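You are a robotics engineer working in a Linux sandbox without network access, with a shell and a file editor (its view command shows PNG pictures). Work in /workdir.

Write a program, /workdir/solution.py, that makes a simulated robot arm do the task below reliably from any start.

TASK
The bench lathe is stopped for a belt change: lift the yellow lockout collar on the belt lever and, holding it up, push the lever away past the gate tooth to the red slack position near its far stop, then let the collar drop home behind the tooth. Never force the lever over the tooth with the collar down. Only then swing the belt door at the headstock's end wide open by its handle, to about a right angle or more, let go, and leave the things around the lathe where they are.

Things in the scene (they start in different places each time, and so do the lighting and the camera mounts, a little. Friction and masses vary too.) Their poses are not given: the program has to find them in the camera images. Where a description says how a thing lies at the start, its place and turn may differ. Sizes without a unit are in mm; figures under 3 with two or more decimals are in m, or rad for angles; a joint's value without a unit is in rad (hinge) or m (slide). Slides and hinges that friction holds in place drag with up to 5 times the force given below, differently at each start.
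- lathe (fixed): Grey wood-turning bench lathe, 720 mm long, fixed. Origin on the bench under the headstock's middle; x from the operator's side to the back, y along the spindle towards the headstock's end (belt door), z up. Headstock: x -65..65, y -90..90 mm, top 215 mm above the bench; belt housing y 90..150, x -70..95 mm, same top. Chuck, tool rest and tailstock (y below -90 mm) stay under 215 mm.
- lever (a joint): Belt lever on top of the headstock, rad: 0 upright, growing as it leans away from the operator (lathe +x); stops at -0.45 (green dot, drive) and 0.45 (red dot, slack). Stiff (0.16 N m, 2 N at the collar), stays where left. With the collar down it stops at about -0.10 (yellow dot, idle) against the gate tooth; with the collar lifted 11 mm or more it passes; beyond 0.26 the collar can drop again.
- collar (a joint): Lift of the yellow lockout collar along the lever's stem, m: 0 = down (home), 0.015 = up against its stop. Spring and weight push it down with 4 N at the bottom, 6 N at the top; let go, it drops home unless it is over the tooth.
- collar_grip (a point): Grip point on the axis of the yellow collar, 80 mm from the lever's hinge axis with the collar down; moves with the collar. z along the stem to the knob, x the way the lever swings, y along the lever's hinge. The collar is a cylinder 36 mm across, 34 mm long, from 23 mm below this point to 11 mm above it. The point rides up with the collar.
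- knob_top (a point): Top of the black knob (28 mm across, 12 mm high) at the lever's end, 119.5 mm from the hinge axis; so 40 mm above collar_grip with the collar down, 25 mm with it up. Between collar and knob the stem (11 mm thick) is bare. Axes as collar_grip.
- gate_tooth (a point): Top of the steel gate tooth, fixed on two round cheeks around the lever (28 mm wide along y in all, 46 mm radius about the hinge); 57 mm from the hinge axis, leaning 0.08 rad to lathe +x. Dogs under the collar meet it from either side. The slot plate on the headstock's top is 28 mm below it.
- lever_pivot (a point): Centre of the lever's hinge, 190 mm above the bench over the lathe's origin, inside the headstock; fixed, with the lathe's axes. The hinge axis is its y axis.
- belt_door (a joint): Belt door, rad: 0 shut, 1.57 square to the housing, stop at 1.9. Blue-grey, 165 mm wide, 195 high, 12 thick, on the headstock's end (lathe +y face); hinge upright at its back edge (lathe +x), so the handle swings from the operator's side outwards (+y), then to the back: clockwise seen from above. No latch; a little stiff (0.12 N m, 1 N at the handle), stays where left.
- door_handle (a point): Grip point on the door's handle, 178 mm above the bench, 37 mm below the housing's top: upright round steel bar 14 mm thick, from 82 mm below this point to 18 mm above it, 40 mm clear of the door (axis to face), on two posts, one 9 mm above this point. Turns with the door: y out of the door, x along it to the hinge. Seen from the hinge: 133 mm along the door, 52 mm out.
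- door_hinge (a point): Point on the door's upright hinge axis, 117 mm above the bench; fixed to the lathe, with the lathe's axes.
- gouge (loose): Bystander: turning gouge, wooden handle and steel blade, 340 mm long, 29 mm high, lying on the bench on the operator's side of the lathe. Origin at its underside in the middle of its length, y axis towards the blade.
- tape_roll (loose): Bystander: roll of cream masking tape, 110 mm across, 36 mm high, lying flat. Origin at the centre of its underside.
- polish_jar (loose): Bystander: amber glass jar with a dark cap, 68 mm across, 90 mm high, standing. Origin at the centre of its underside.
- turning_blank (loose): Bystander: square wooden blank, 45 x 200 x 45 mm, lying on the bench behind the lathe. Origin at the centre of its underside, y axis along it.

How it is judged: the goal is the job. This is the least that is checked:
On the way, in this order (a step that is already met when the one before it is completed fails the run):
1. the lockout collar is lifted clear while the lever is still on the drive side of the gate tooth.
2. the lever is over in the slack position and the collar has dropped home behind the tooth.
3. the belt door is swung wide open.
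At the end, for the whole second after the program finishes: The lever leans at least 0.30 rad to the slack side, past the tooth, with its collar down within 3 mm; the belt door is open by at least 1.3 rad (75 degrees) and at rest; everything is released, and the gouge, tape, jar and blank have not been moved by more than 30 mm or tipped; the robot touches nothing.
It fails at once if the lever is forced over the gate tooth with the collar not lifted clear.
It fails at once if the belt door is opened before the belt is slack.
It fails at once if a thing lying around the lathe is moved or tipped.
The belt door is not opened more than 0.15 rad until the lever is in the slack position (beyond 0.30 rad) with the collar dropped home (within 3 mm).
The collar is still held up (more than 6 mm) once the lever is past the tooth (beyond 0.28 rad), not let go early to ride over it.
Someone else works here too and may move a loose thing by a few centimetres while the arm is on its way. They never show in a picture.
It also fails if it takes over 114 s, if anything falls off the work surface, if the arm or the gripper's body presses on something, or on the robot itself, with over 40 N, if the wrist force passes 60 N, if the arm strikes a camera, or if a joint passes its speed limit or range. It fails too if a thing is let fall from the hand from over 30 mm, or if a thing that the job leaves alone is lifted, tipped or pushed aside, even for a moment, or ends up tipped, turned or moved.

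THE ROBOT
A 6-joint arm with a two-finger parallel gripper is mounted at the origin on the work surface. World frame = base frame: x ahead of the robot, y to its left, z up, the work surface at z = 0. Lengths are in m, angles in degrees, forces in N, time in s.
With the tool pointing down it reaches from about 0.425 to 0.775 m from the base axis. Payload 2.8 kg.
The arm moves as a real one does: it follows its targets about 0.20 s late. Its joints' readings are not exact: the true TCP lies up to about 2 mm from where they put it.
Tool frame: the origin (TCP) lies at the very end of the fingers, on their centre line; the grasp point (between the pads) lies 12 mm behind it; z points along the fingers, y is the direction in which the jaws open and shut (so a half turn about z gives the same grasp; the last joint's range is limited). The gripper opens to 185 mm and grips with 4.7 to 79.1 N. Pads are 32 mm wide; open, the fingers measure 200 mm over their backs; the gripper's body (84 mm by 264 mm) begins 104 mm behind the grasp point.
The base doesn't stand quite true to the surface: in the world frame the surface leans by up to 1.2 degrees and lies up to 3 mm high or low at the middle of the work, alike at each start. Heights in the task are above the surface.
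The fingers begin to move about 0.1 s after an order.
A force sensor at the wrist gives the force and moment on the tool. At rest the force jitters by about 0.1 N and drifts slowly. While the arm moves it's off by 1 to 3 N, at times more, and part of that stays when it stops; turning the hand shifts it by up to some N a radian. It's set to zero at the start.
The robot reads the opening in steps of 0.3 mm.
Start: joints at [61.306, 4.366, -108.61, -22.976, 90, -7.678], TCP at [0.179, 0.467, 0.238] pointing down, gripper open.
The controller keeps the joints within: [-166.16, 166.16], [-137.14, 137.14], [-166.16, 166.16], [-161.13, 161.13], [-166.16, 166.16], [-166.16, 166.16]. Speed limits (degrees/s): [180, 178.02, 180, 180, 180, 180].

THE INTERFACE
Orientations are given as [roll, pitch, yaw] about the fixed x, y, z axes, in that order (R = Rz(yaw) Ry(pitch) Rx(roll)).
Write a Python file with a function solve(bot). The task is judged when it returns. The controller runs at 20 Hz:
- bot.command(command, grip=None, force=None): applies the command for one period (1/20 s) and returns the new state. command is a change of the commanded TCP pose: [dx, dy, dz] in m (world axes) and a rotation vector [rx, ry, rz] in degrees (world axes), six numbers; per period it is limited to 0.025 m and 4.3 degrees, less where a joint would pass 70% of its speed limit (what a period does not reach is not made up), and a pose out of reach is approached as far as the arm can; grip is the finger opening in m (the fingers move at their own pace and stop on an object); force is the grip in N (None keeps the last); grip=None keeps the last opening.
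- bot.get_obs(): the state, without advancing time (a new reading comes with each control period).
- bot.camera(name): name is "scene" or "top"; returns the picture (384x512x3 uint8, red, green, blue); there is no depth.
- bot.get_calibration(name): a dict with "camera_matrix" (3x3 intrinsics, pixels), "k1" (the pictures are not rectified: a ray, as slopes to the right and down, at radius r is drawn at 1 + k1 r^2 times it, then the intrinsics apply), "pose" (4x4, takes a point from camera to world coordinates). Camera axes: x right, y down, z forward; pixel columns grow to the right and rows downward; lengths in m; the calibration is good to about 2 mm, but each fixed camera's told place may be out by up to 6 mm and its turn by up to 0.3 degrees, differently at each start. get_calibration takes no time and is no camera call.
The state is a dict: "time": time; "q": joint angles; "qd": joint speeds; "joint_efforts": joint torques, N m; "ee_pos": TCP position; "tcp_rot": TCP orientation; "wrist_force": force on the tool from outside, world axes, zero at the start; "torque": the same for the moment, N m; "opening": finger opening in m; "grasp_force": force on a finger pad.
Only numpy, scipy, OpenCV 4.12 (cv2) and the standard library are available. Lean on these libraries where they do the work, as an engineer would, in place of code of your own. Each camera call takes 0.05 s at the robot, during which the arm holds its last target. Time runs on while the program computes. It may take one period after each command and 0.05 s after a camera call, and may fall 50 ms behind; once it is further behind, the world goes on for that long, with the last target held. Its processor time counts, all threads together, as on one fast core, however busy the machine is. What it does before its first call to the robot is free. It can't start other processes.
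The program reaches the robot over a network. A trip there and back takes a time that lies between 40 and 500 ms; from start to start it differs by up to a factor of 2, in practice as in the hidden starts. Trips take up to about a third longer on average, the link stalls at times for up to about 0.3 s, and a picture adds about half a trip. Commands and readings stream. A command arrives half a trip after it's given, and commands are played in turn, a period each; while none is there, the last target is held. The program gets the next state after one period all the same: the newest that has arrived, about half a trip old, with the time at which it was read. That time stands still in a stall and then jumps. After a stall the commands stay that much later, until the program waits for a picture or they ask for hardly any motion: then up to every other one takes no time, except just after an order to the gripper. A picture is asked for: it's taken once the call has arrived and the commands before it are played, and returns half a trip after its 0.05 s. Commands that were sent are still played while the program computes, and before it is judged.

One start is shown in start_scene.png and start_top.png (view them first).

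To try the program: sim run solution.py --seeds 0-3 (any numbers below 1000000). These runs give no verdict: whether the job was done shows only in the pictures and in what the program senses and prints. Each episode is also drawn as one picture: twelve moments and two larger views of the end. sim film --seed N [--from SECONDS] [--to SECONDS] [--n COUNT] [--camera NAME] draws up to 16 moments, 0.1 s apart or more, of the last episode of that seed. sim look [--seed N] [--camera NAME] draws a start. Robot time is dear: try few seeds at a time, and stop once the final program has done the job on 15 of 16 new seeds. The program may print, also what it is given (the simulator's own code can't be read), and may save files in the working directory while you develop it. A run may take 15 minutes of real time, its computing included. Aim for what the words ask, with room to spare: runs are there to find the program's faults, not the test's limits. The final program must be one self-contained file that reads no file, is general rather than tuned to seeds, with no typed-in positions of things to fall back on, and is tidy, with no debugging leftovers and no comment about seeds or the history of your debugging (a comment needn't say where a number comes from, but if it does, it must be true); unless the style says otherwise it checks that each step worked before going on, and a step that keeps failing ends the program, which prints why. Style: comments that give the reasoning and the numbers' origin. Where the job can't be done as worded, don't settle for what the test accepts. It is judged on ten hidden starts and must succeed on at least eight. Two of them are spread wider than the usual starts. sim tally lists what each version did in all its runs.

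View /workdir/start_scene.png

View /workdir/start_top.png

```bash
cd /workdir; ls -la; sim --help; nproc; python3 -c "import cv2,scipy,sys;print(cv2.__version__,scipy.__version__,sys.version)"
```

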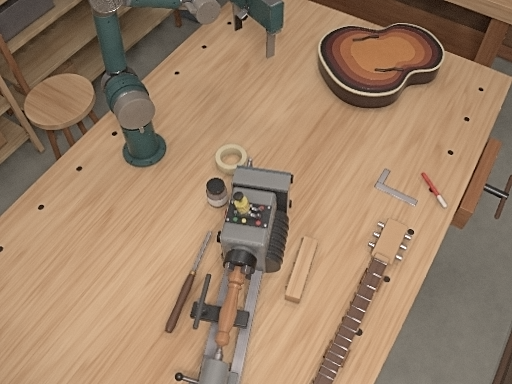

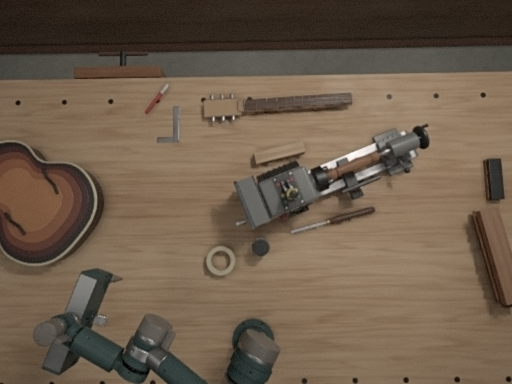

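```text
total 552
drwxr-xr-x  3 agent agent   4096 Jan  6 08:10 .
drwxr-xr-x 23 root  root    4096 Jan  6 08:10 ..
drwxr-xr-x  2 agent agent   4096 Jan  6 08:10 pics
-rw-r--r--  1 agent agent 294017 Jan  1  1970 start_scene.png
-rw-r--r--  1 agent agent 254977 Jan  1  1970 start_top.png
usage: sim [-h] {run,look,film,tally} ...

positional arguments:
  {run,look,film,tally}

options:
  -h, --help            show this help message and exit
4
4.12.0 1.16.1 3.13.15 (main, Aug  5 2026, 12:25:43) [GCC 15.3.0]
```

```bash
cd /workdir; sim run --help; sim look --help; sim film --help; sim tally; ls pics; python3 -c "
import cv2
a=cv2.imread('start_scene.png')[140:300,180:320];b=cv2.imread('start_top.png')[130:290,200:340]
cv2.imwrite('z.png',cv2.resize(cv2.hconcat([a,b]),None,fx=6,fy=6,interpolation=cv2.INTER_CUBIC))"
```

View /workdir/z.png

```text
usage: sim run [-h] [--seeds SEEDS] [--film] program

positional arguments:
  program

options:
  -h, --help     show this help message and exit
  --seeds SEEDS
  --film
usage: sim look [-h] [--seed SEED] [--camera CAMERA]

options:
  -h, --help       show this help message and exit
  --seed SEED
  --camera CAMERA
usage: sim film [-h] [--seed SEED] [--from START] [--to STOP] [--n N]
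                [--camera CAMERA]

options:
  -h, --help       show this help message and exit
  --seed SEED
  --from START
  --to STOP
  --n N
  --camera CAMERA
no runs yet
```

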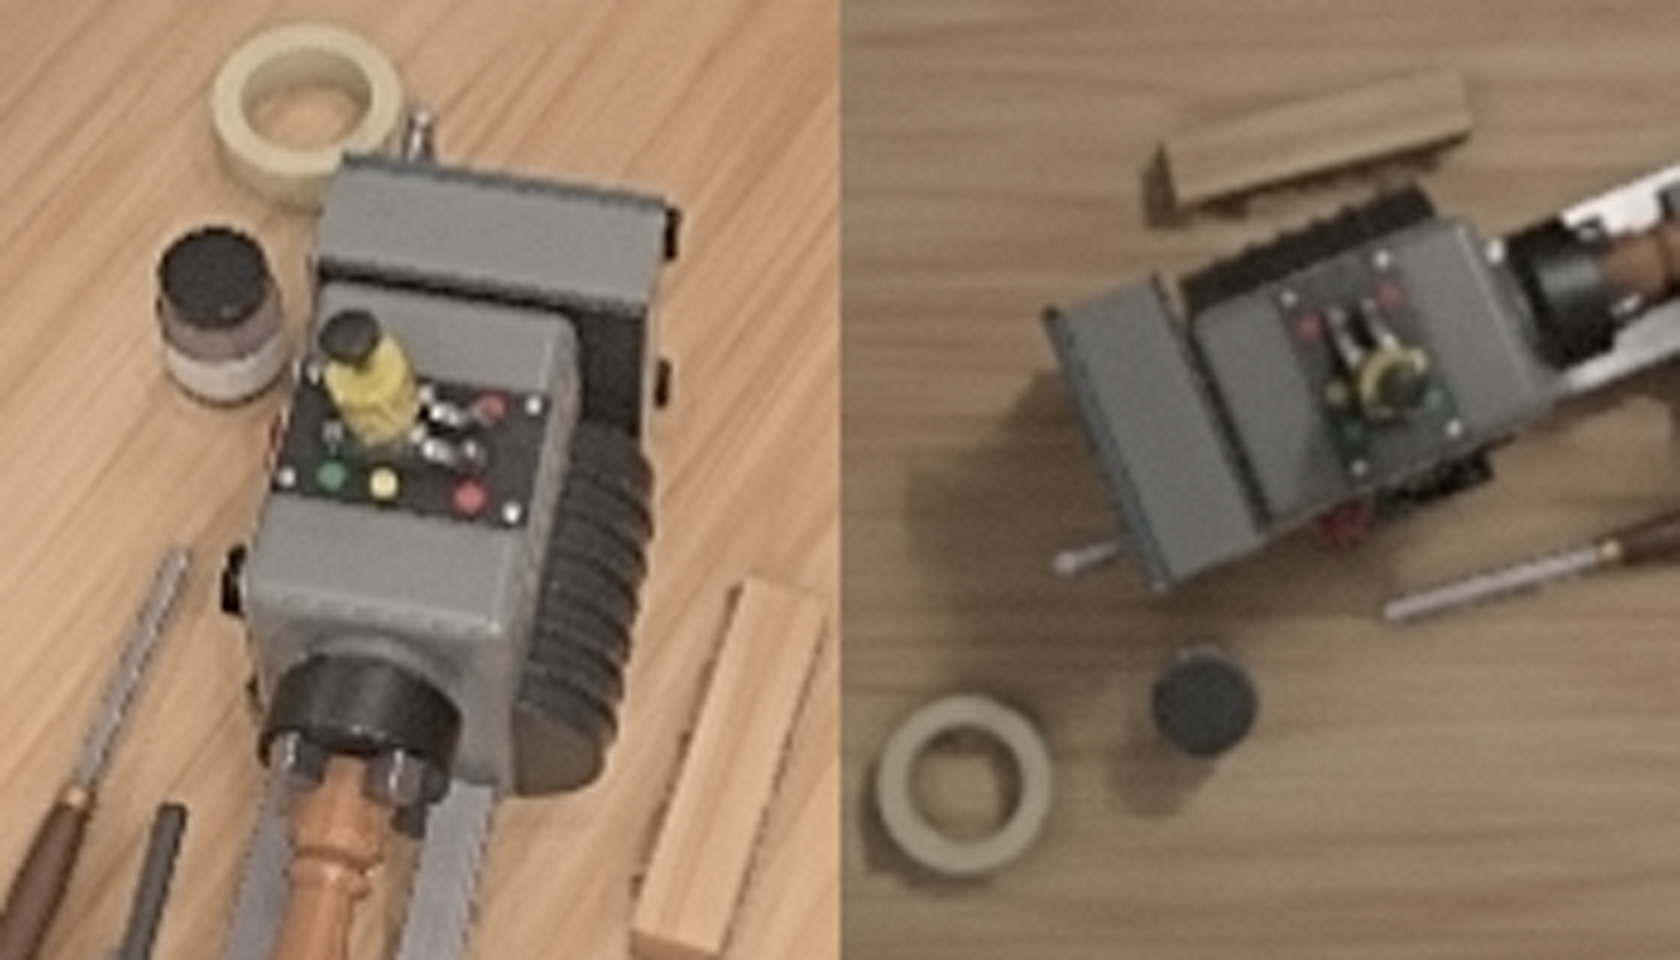

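```bash
cd /workdir; mkdir -p data; cat > grab.py <<'E'
import numpy as np, pickle, time, os
def solve(bot):
    d={}
    for c in ("scene","top"):
        d[c]=[bot.camera(c) for _ in range(3)]
        d[c+"_cal"]=bot.get_calibration(c)
    d["obs"]=bot.get_obs()
    n=len(os.listdir("data"))
    pickle.dump(d,open("data/g_%d.pkl"%(time.time()*1000),"wb"))
    print(d["obs"],d["scene_cal"],d["top_cal"])
E
time sim run grab.py --seeds 0-1; ls data pics; sim look --seed 5; sim look --seed 5 --camera top
```

```text
seed 0: ran (4.65 s)
  peaks (forces smoothed over 0.04 s; joint_speed as a share of its limit): {'wrist_N': 0.15, 'joint_speed': 0.0}
  printed:
    {'time': 3.1833, 'q': array([  61.30568983,    4.39669931, -108.60406137,  -22.94433827,
             90.00178062,   -7.67902329]), 'qd': array([ 0.15393032,  0.00593407, -0.05716417, -0.0246377 , -0.06710125,
            0.00246375]), 'joint_efforts': array([-6.89465446e-02, -3.18807739e+01,  2.44473136e+01, -5.32286315e+00,
           -7.57188920e-03, -2.66356108e-02]), 'ee_pos': array([0.17923468, 0.46664292, 0.23815875]), 'tcp_rot': array([-1.79990696e+02,  5.56784903e-02,  6.89847168e+01]), 'wrist_force': array([ 0.02981153, -0.03671964, -0.26338185]), 'torque': array([-0.00409767,  0.00441527, -0.00026584]), 'grasp_force': 0.0, 'opening': 0.184704} {'camera_matrix': array([[478.3083139 ,   0.        , 262.38386798],
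           [  0.        , 478.3083139 , 182.98296132],
           [  0.        ,   0.        ,   1.        ]]), 'k1': -0.1084515552841753, 'pose': array([[ 0.83219081,  0.46128733, -0.30768888,  0.95820594],
           [ 0.55437866, -0.68108486,  0.4783176 , -0.7123357 ],
           [ 0.01107961, -0.56862766, -0.82252041,  1.36623428],
           [ 0.        ,  0.        ,  0.        ,  1.        ]])} {'camera_matrix': array([[368.45427075,   0.        , 252.70182479],
           [  0.        , 368.45427075, 191.83169352],
           [  0.        ,   0.        ,   1.        ]]), 'k1': 0.007867557081005207, 'pose': array([[ 0.01106144, -0.99475587,  0.10167793,  0.39413856],
           [-0.99980777, -0.00935644,  0.01723035, -0.0441842 ],
           [-0.01618865, -0.10184898, -0.99466814,  1.46347311],
           [ 0.        ,  0.        ,  0.        ,  1.        ]])}
seed 1: ran (3.83 s)
  peaks (forces smoothed over 0.04 s; joint_speed as a share of its limit): {'wrist_N': 0.15, 'joint_speed': 0.0}
  printed:
    {'time': 2.4083, 'q': array([  61.3052835 ,    4.39701787, -108.60407129,  -22.94368682,
             89.99898796,   -7.67861458]), 'qd': array([ 0.05056168, -0.02333491,  0.15605188,  0.14210108, -0.06689225,
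           -0.07647807]), 'joint_efforts': array([ -0.13586214, -31.82960358,  24.48232689,  -5.37899459,
            -0.05190304,   0.04601299]), 'ee_pos': array([0.17924831, 0.46663213, 0.2381535 ]), 'tcp_rot': array([-1.79993333e+02,  5.70228493e-02,  6.89839019e+01]), 'wrist_force': array([-0.0048814 ,  0.016014  ,  0.05156067]), 'torque': array([ 0.00441436, -0.00395937, -0.0049538 ]), 'grasp_force': 0.0, 'opening': 0.184704} {'camera_matrix': array([[478.3083139 ,   0.        , 262.38386798],
           [  0.        , 478.3083139 , 182.98296132],
           [  0.        ,   0.        ,   1.        ]]), 'k1': -0.1084515552841753, 'pose': array([[ 0.85699958,  0.43115638, -0.28223377,  0.94235739],
           [ 0.51531299, -0.71922048,  0.46601977, -0.69159739],
           [-0.00206091, -0.54481747, -0.83855213,  1.36701904],
           [ 0.        ,  0.        ,  0.        ,  1.        ]])} {'camera_matrix': array([[368.45427075,   0.        , 252.70182479],
           [  0.        , 368.45427075, 191.83169352],
           [  0.        ,   0.        ,   1.        ]]), 'k1': 0.007867557081005207, 'pose': array([[ 0.01428762, -0.99435787,  0.10511083,  0.39348052],
           [-0.99987539, -0.01491392, -0.00517485, -0.02322172],
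           [ 0.00671327, -0.10502379, -0.99444705,  1.44569384],
           [ 0.        ,  0.        ,  0.        ,  1.        ]])}
2 run
data:
g_1799223075343.pkl
g_1799223075941.pkl

pics:
picture: /workdir/pics/look_1.png
picture: /workdir/pics/look_2.png

real	0m4.866s
user	0m0.024s
sys	0m0.008s
```

```bash
cd /workdir; rm data/*; sed -i 's/range(3)/range(2)/; /print/d' grab.py; for s in $(seq 0 23); do sim run grab.py --seeds $s | head -1; mv data/g_*.pkl data/s$s.pkl; done
python3 -c "
import cv2,pickle,numpy as np
for c in ('scene','top'):
  for k in range(2):
    ims=[pickle.load(open(f'data/s{s}.pkl','rb'))[c][0][:,:,::-1] for s in range(12*k,12*k+12)]
    cv2.imwrite(f'm_{c}{k}.png',np.vstack([np.hstack(ims[i*4:i*4+4]) for i in range(3)]))
"
```

View /workdir/m_scene0.png

View /workdir/m_top0.png

View /workdir/m_top1.png

```text
seed 0: ran (3.53 s)
seed 1: ran (2.99 s)
seed 2: ran (3.06 s)
seed 3: ran (4.13 s)
seed 4: ran (3.43 s)
seed 5: ran (3.76 s)
seed 6: ran (3.53 s)
seed 7: ran (3.49 s)
seed 8: ran (3.83 s)
seed 9: ran (3.32 s)
seed 10: ran (4.17 s)
seed 11: ran (3.06 s)
seed 12: ran (3.46 s)
seed 13: ran (2.86 s)
seed 14: ran (3.89 s)
seed 15: ran (3.57 s)
seed 16: ran (3.42 s)
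seed 17: ran (3.65 s)
seed 18: ran (3.24 s)
seed 19: ran (3.58 s)
seed 20: ran (3.35 s)
seed 21: ran (3.87 s)
seed 22: ran (3.33 s)
seed 23: ran (4.0 s)
```

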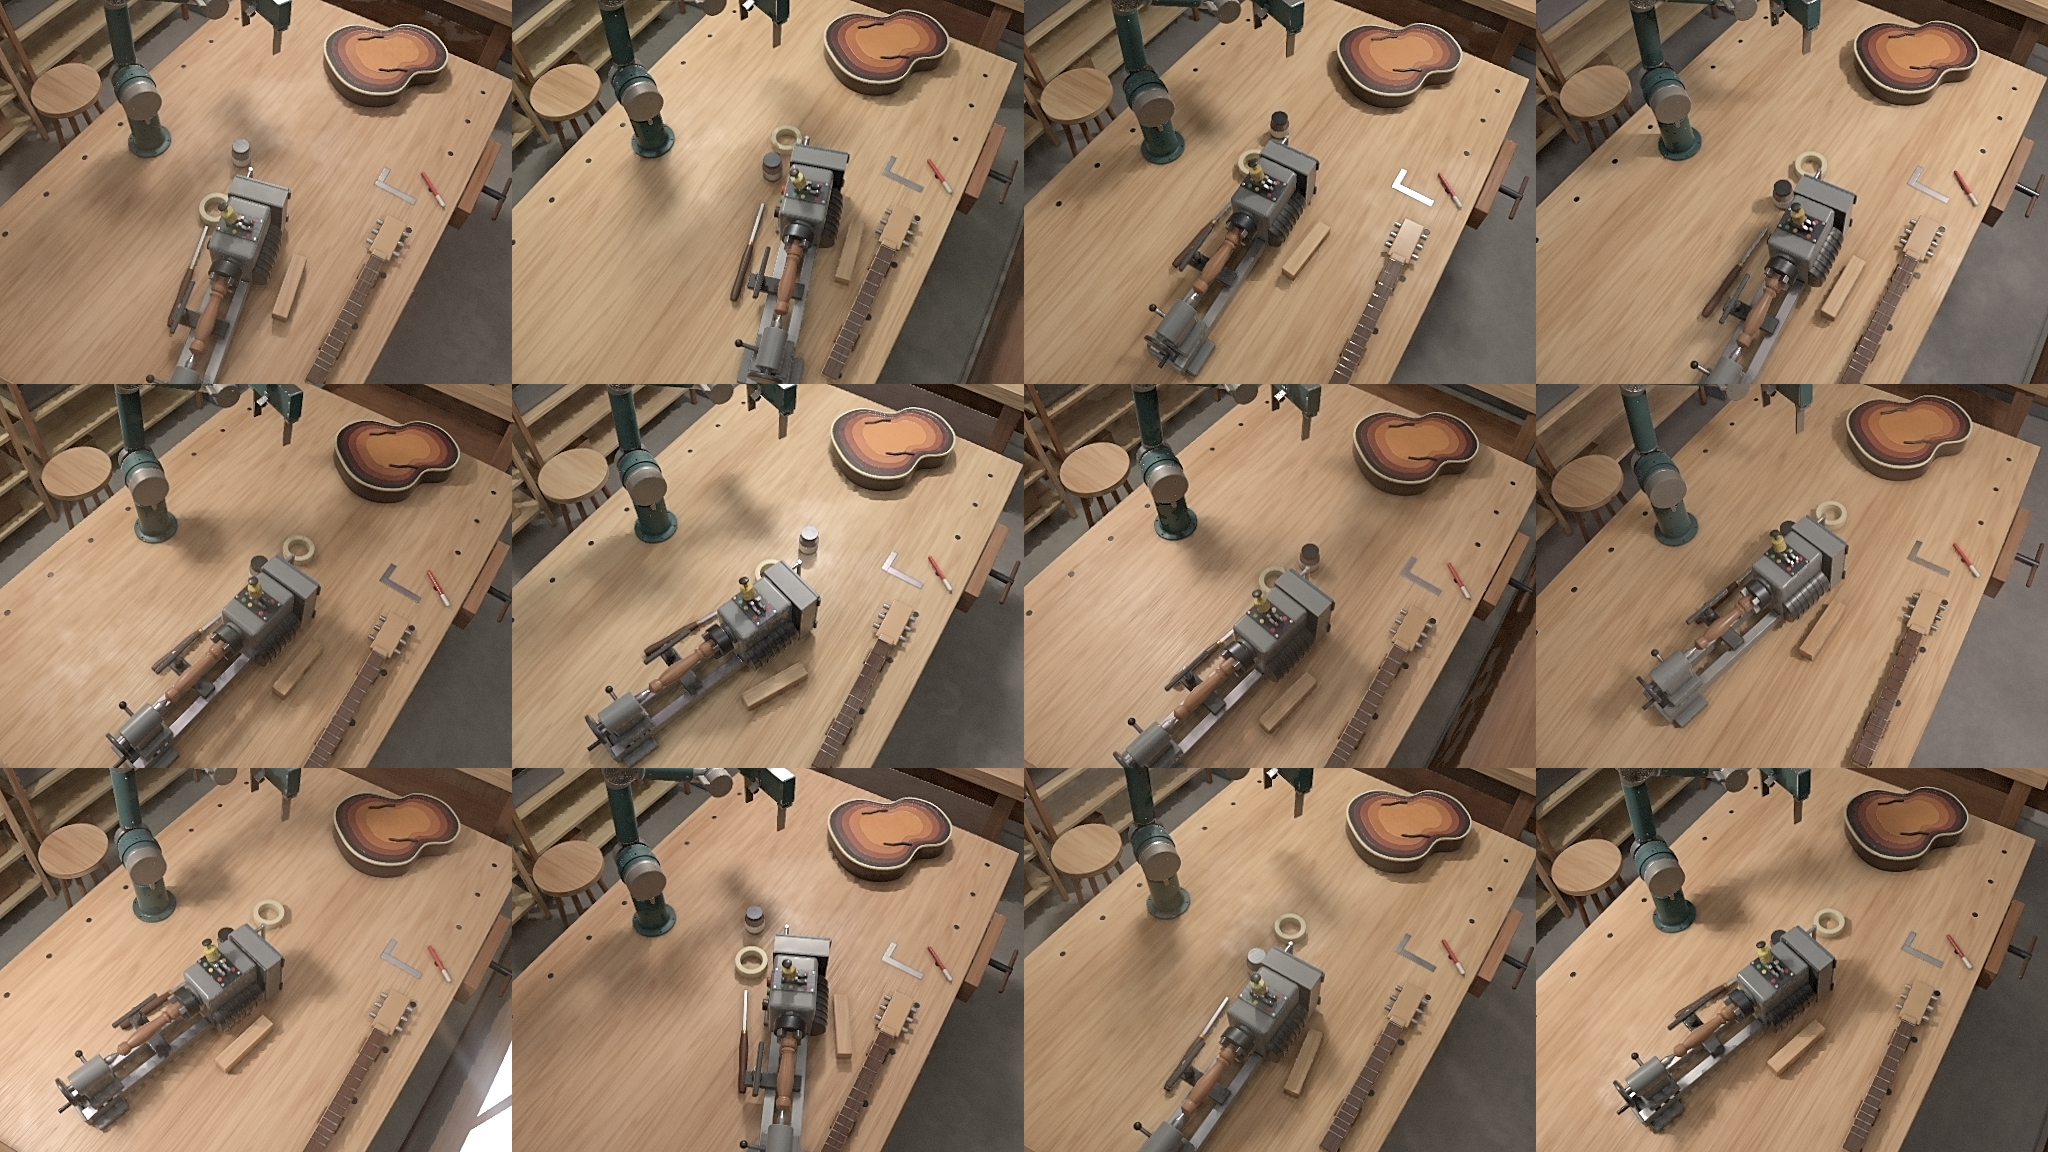

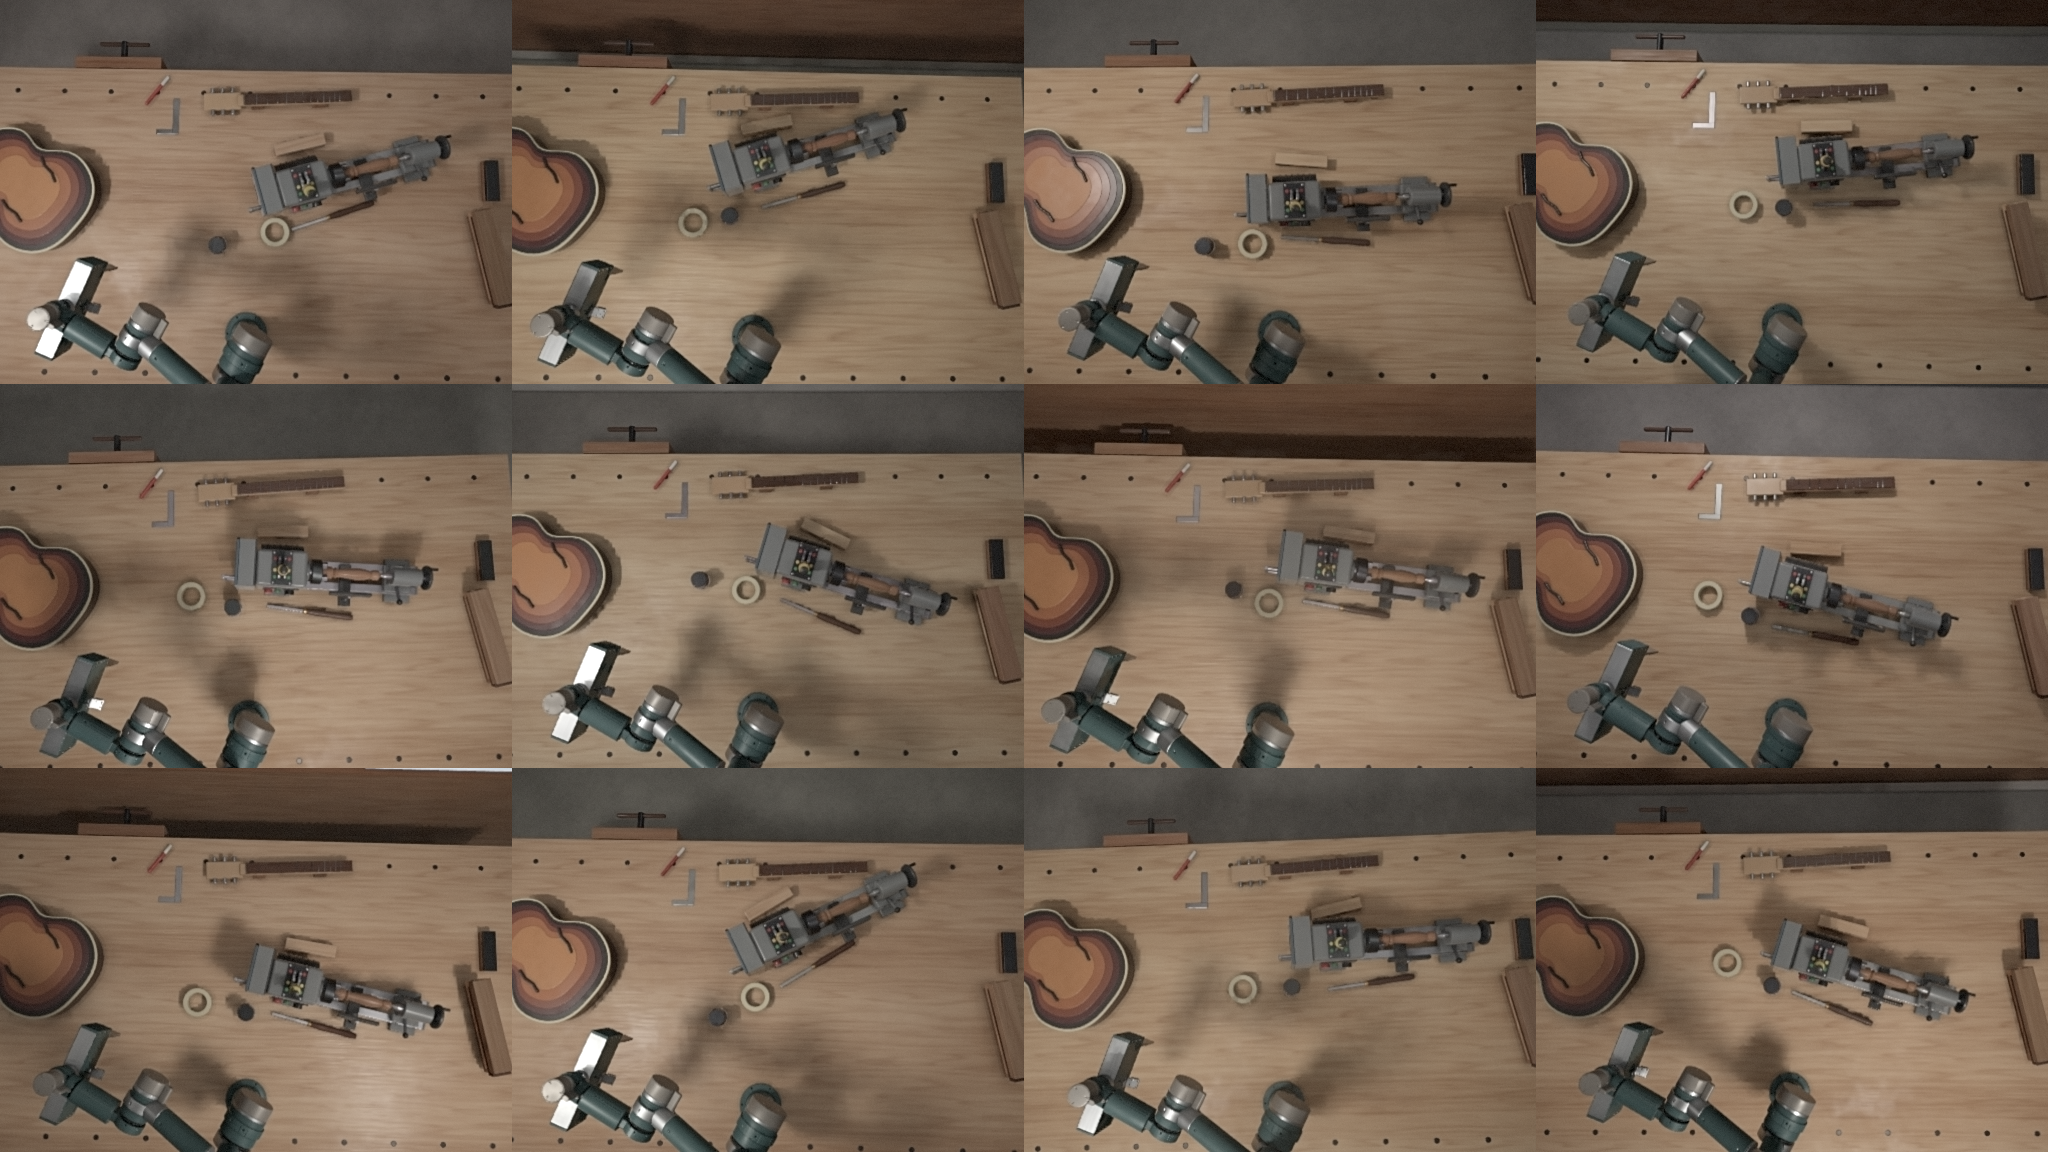

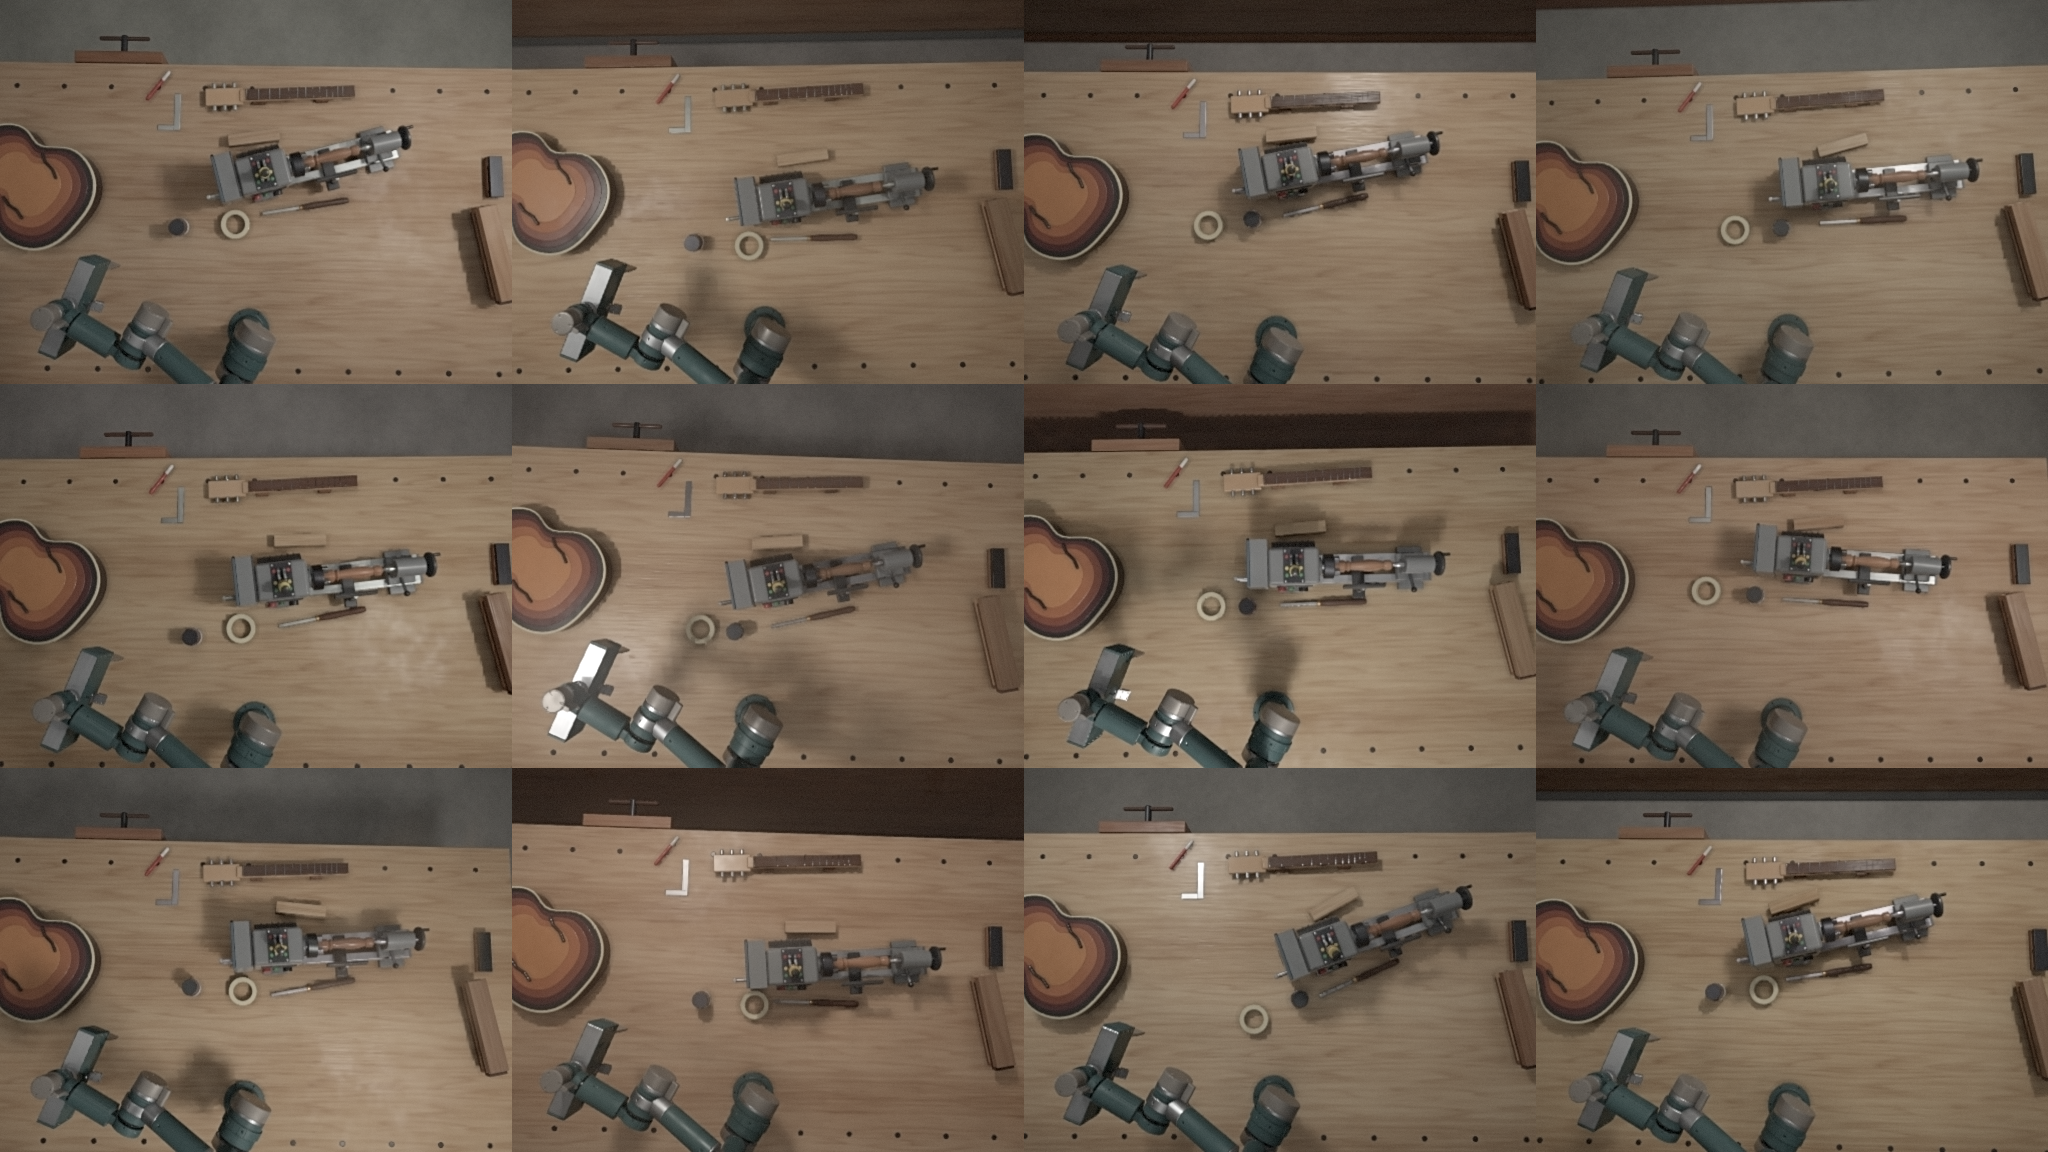

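```bash
cd /workdir; cat > v.py <<'E'
import cv2,pickle,numpy as np
def load(s): return pickle.load(open(f'data/s{s}.pkl','rb'))
def proj(cal,P):
    T=cal['pose'];p=(P-T[:3,3])@T[:3,:3];u=p[...,:2]/p[...,2:]
    u=u*(1+cal['k1']*(u**2).sum(-1,keepdims=True));K=cal['camera_matrix']
    return u*K[0,0]+K[:2,2]
def rect(img,cal,x,y,a,z,xs,ys,interp=cv2.INTER_CUBIC):
    # rows: +x up; cols: +y left
    X,Y=np.meshgrid(xs,ys,indexing='ij');c,s=np.cos(a),np.sin(a)
    P=np.stack([x+c*X-s*Y,y+s*X+c*Y,X*0+z],-1);u=proj(cal,P).astype('f4')
    return cv2.remap(img,u[...,0],u[...,1],interp)
E
python3 -c "
from v import *
rows=[]
for s in (2,4,21):
  d=load(s);r=[]
  for c in ('top','scene'):
    im=np.mean(d[c],0).astype('f4')
    r.append(rect(im,d[c+'_cal'],.5,-.05,0,.218,np.arange(.2,-.15,-.0007),np.arange(.25,-.25,-.0007))[:,:,::-1]*1.3)
  rows.append(np.hstack(r))
cv2.imwrite('z.png',np.vstack(rows).clip(0,255).astype('u1'))
"
```

View /workdir/z.png

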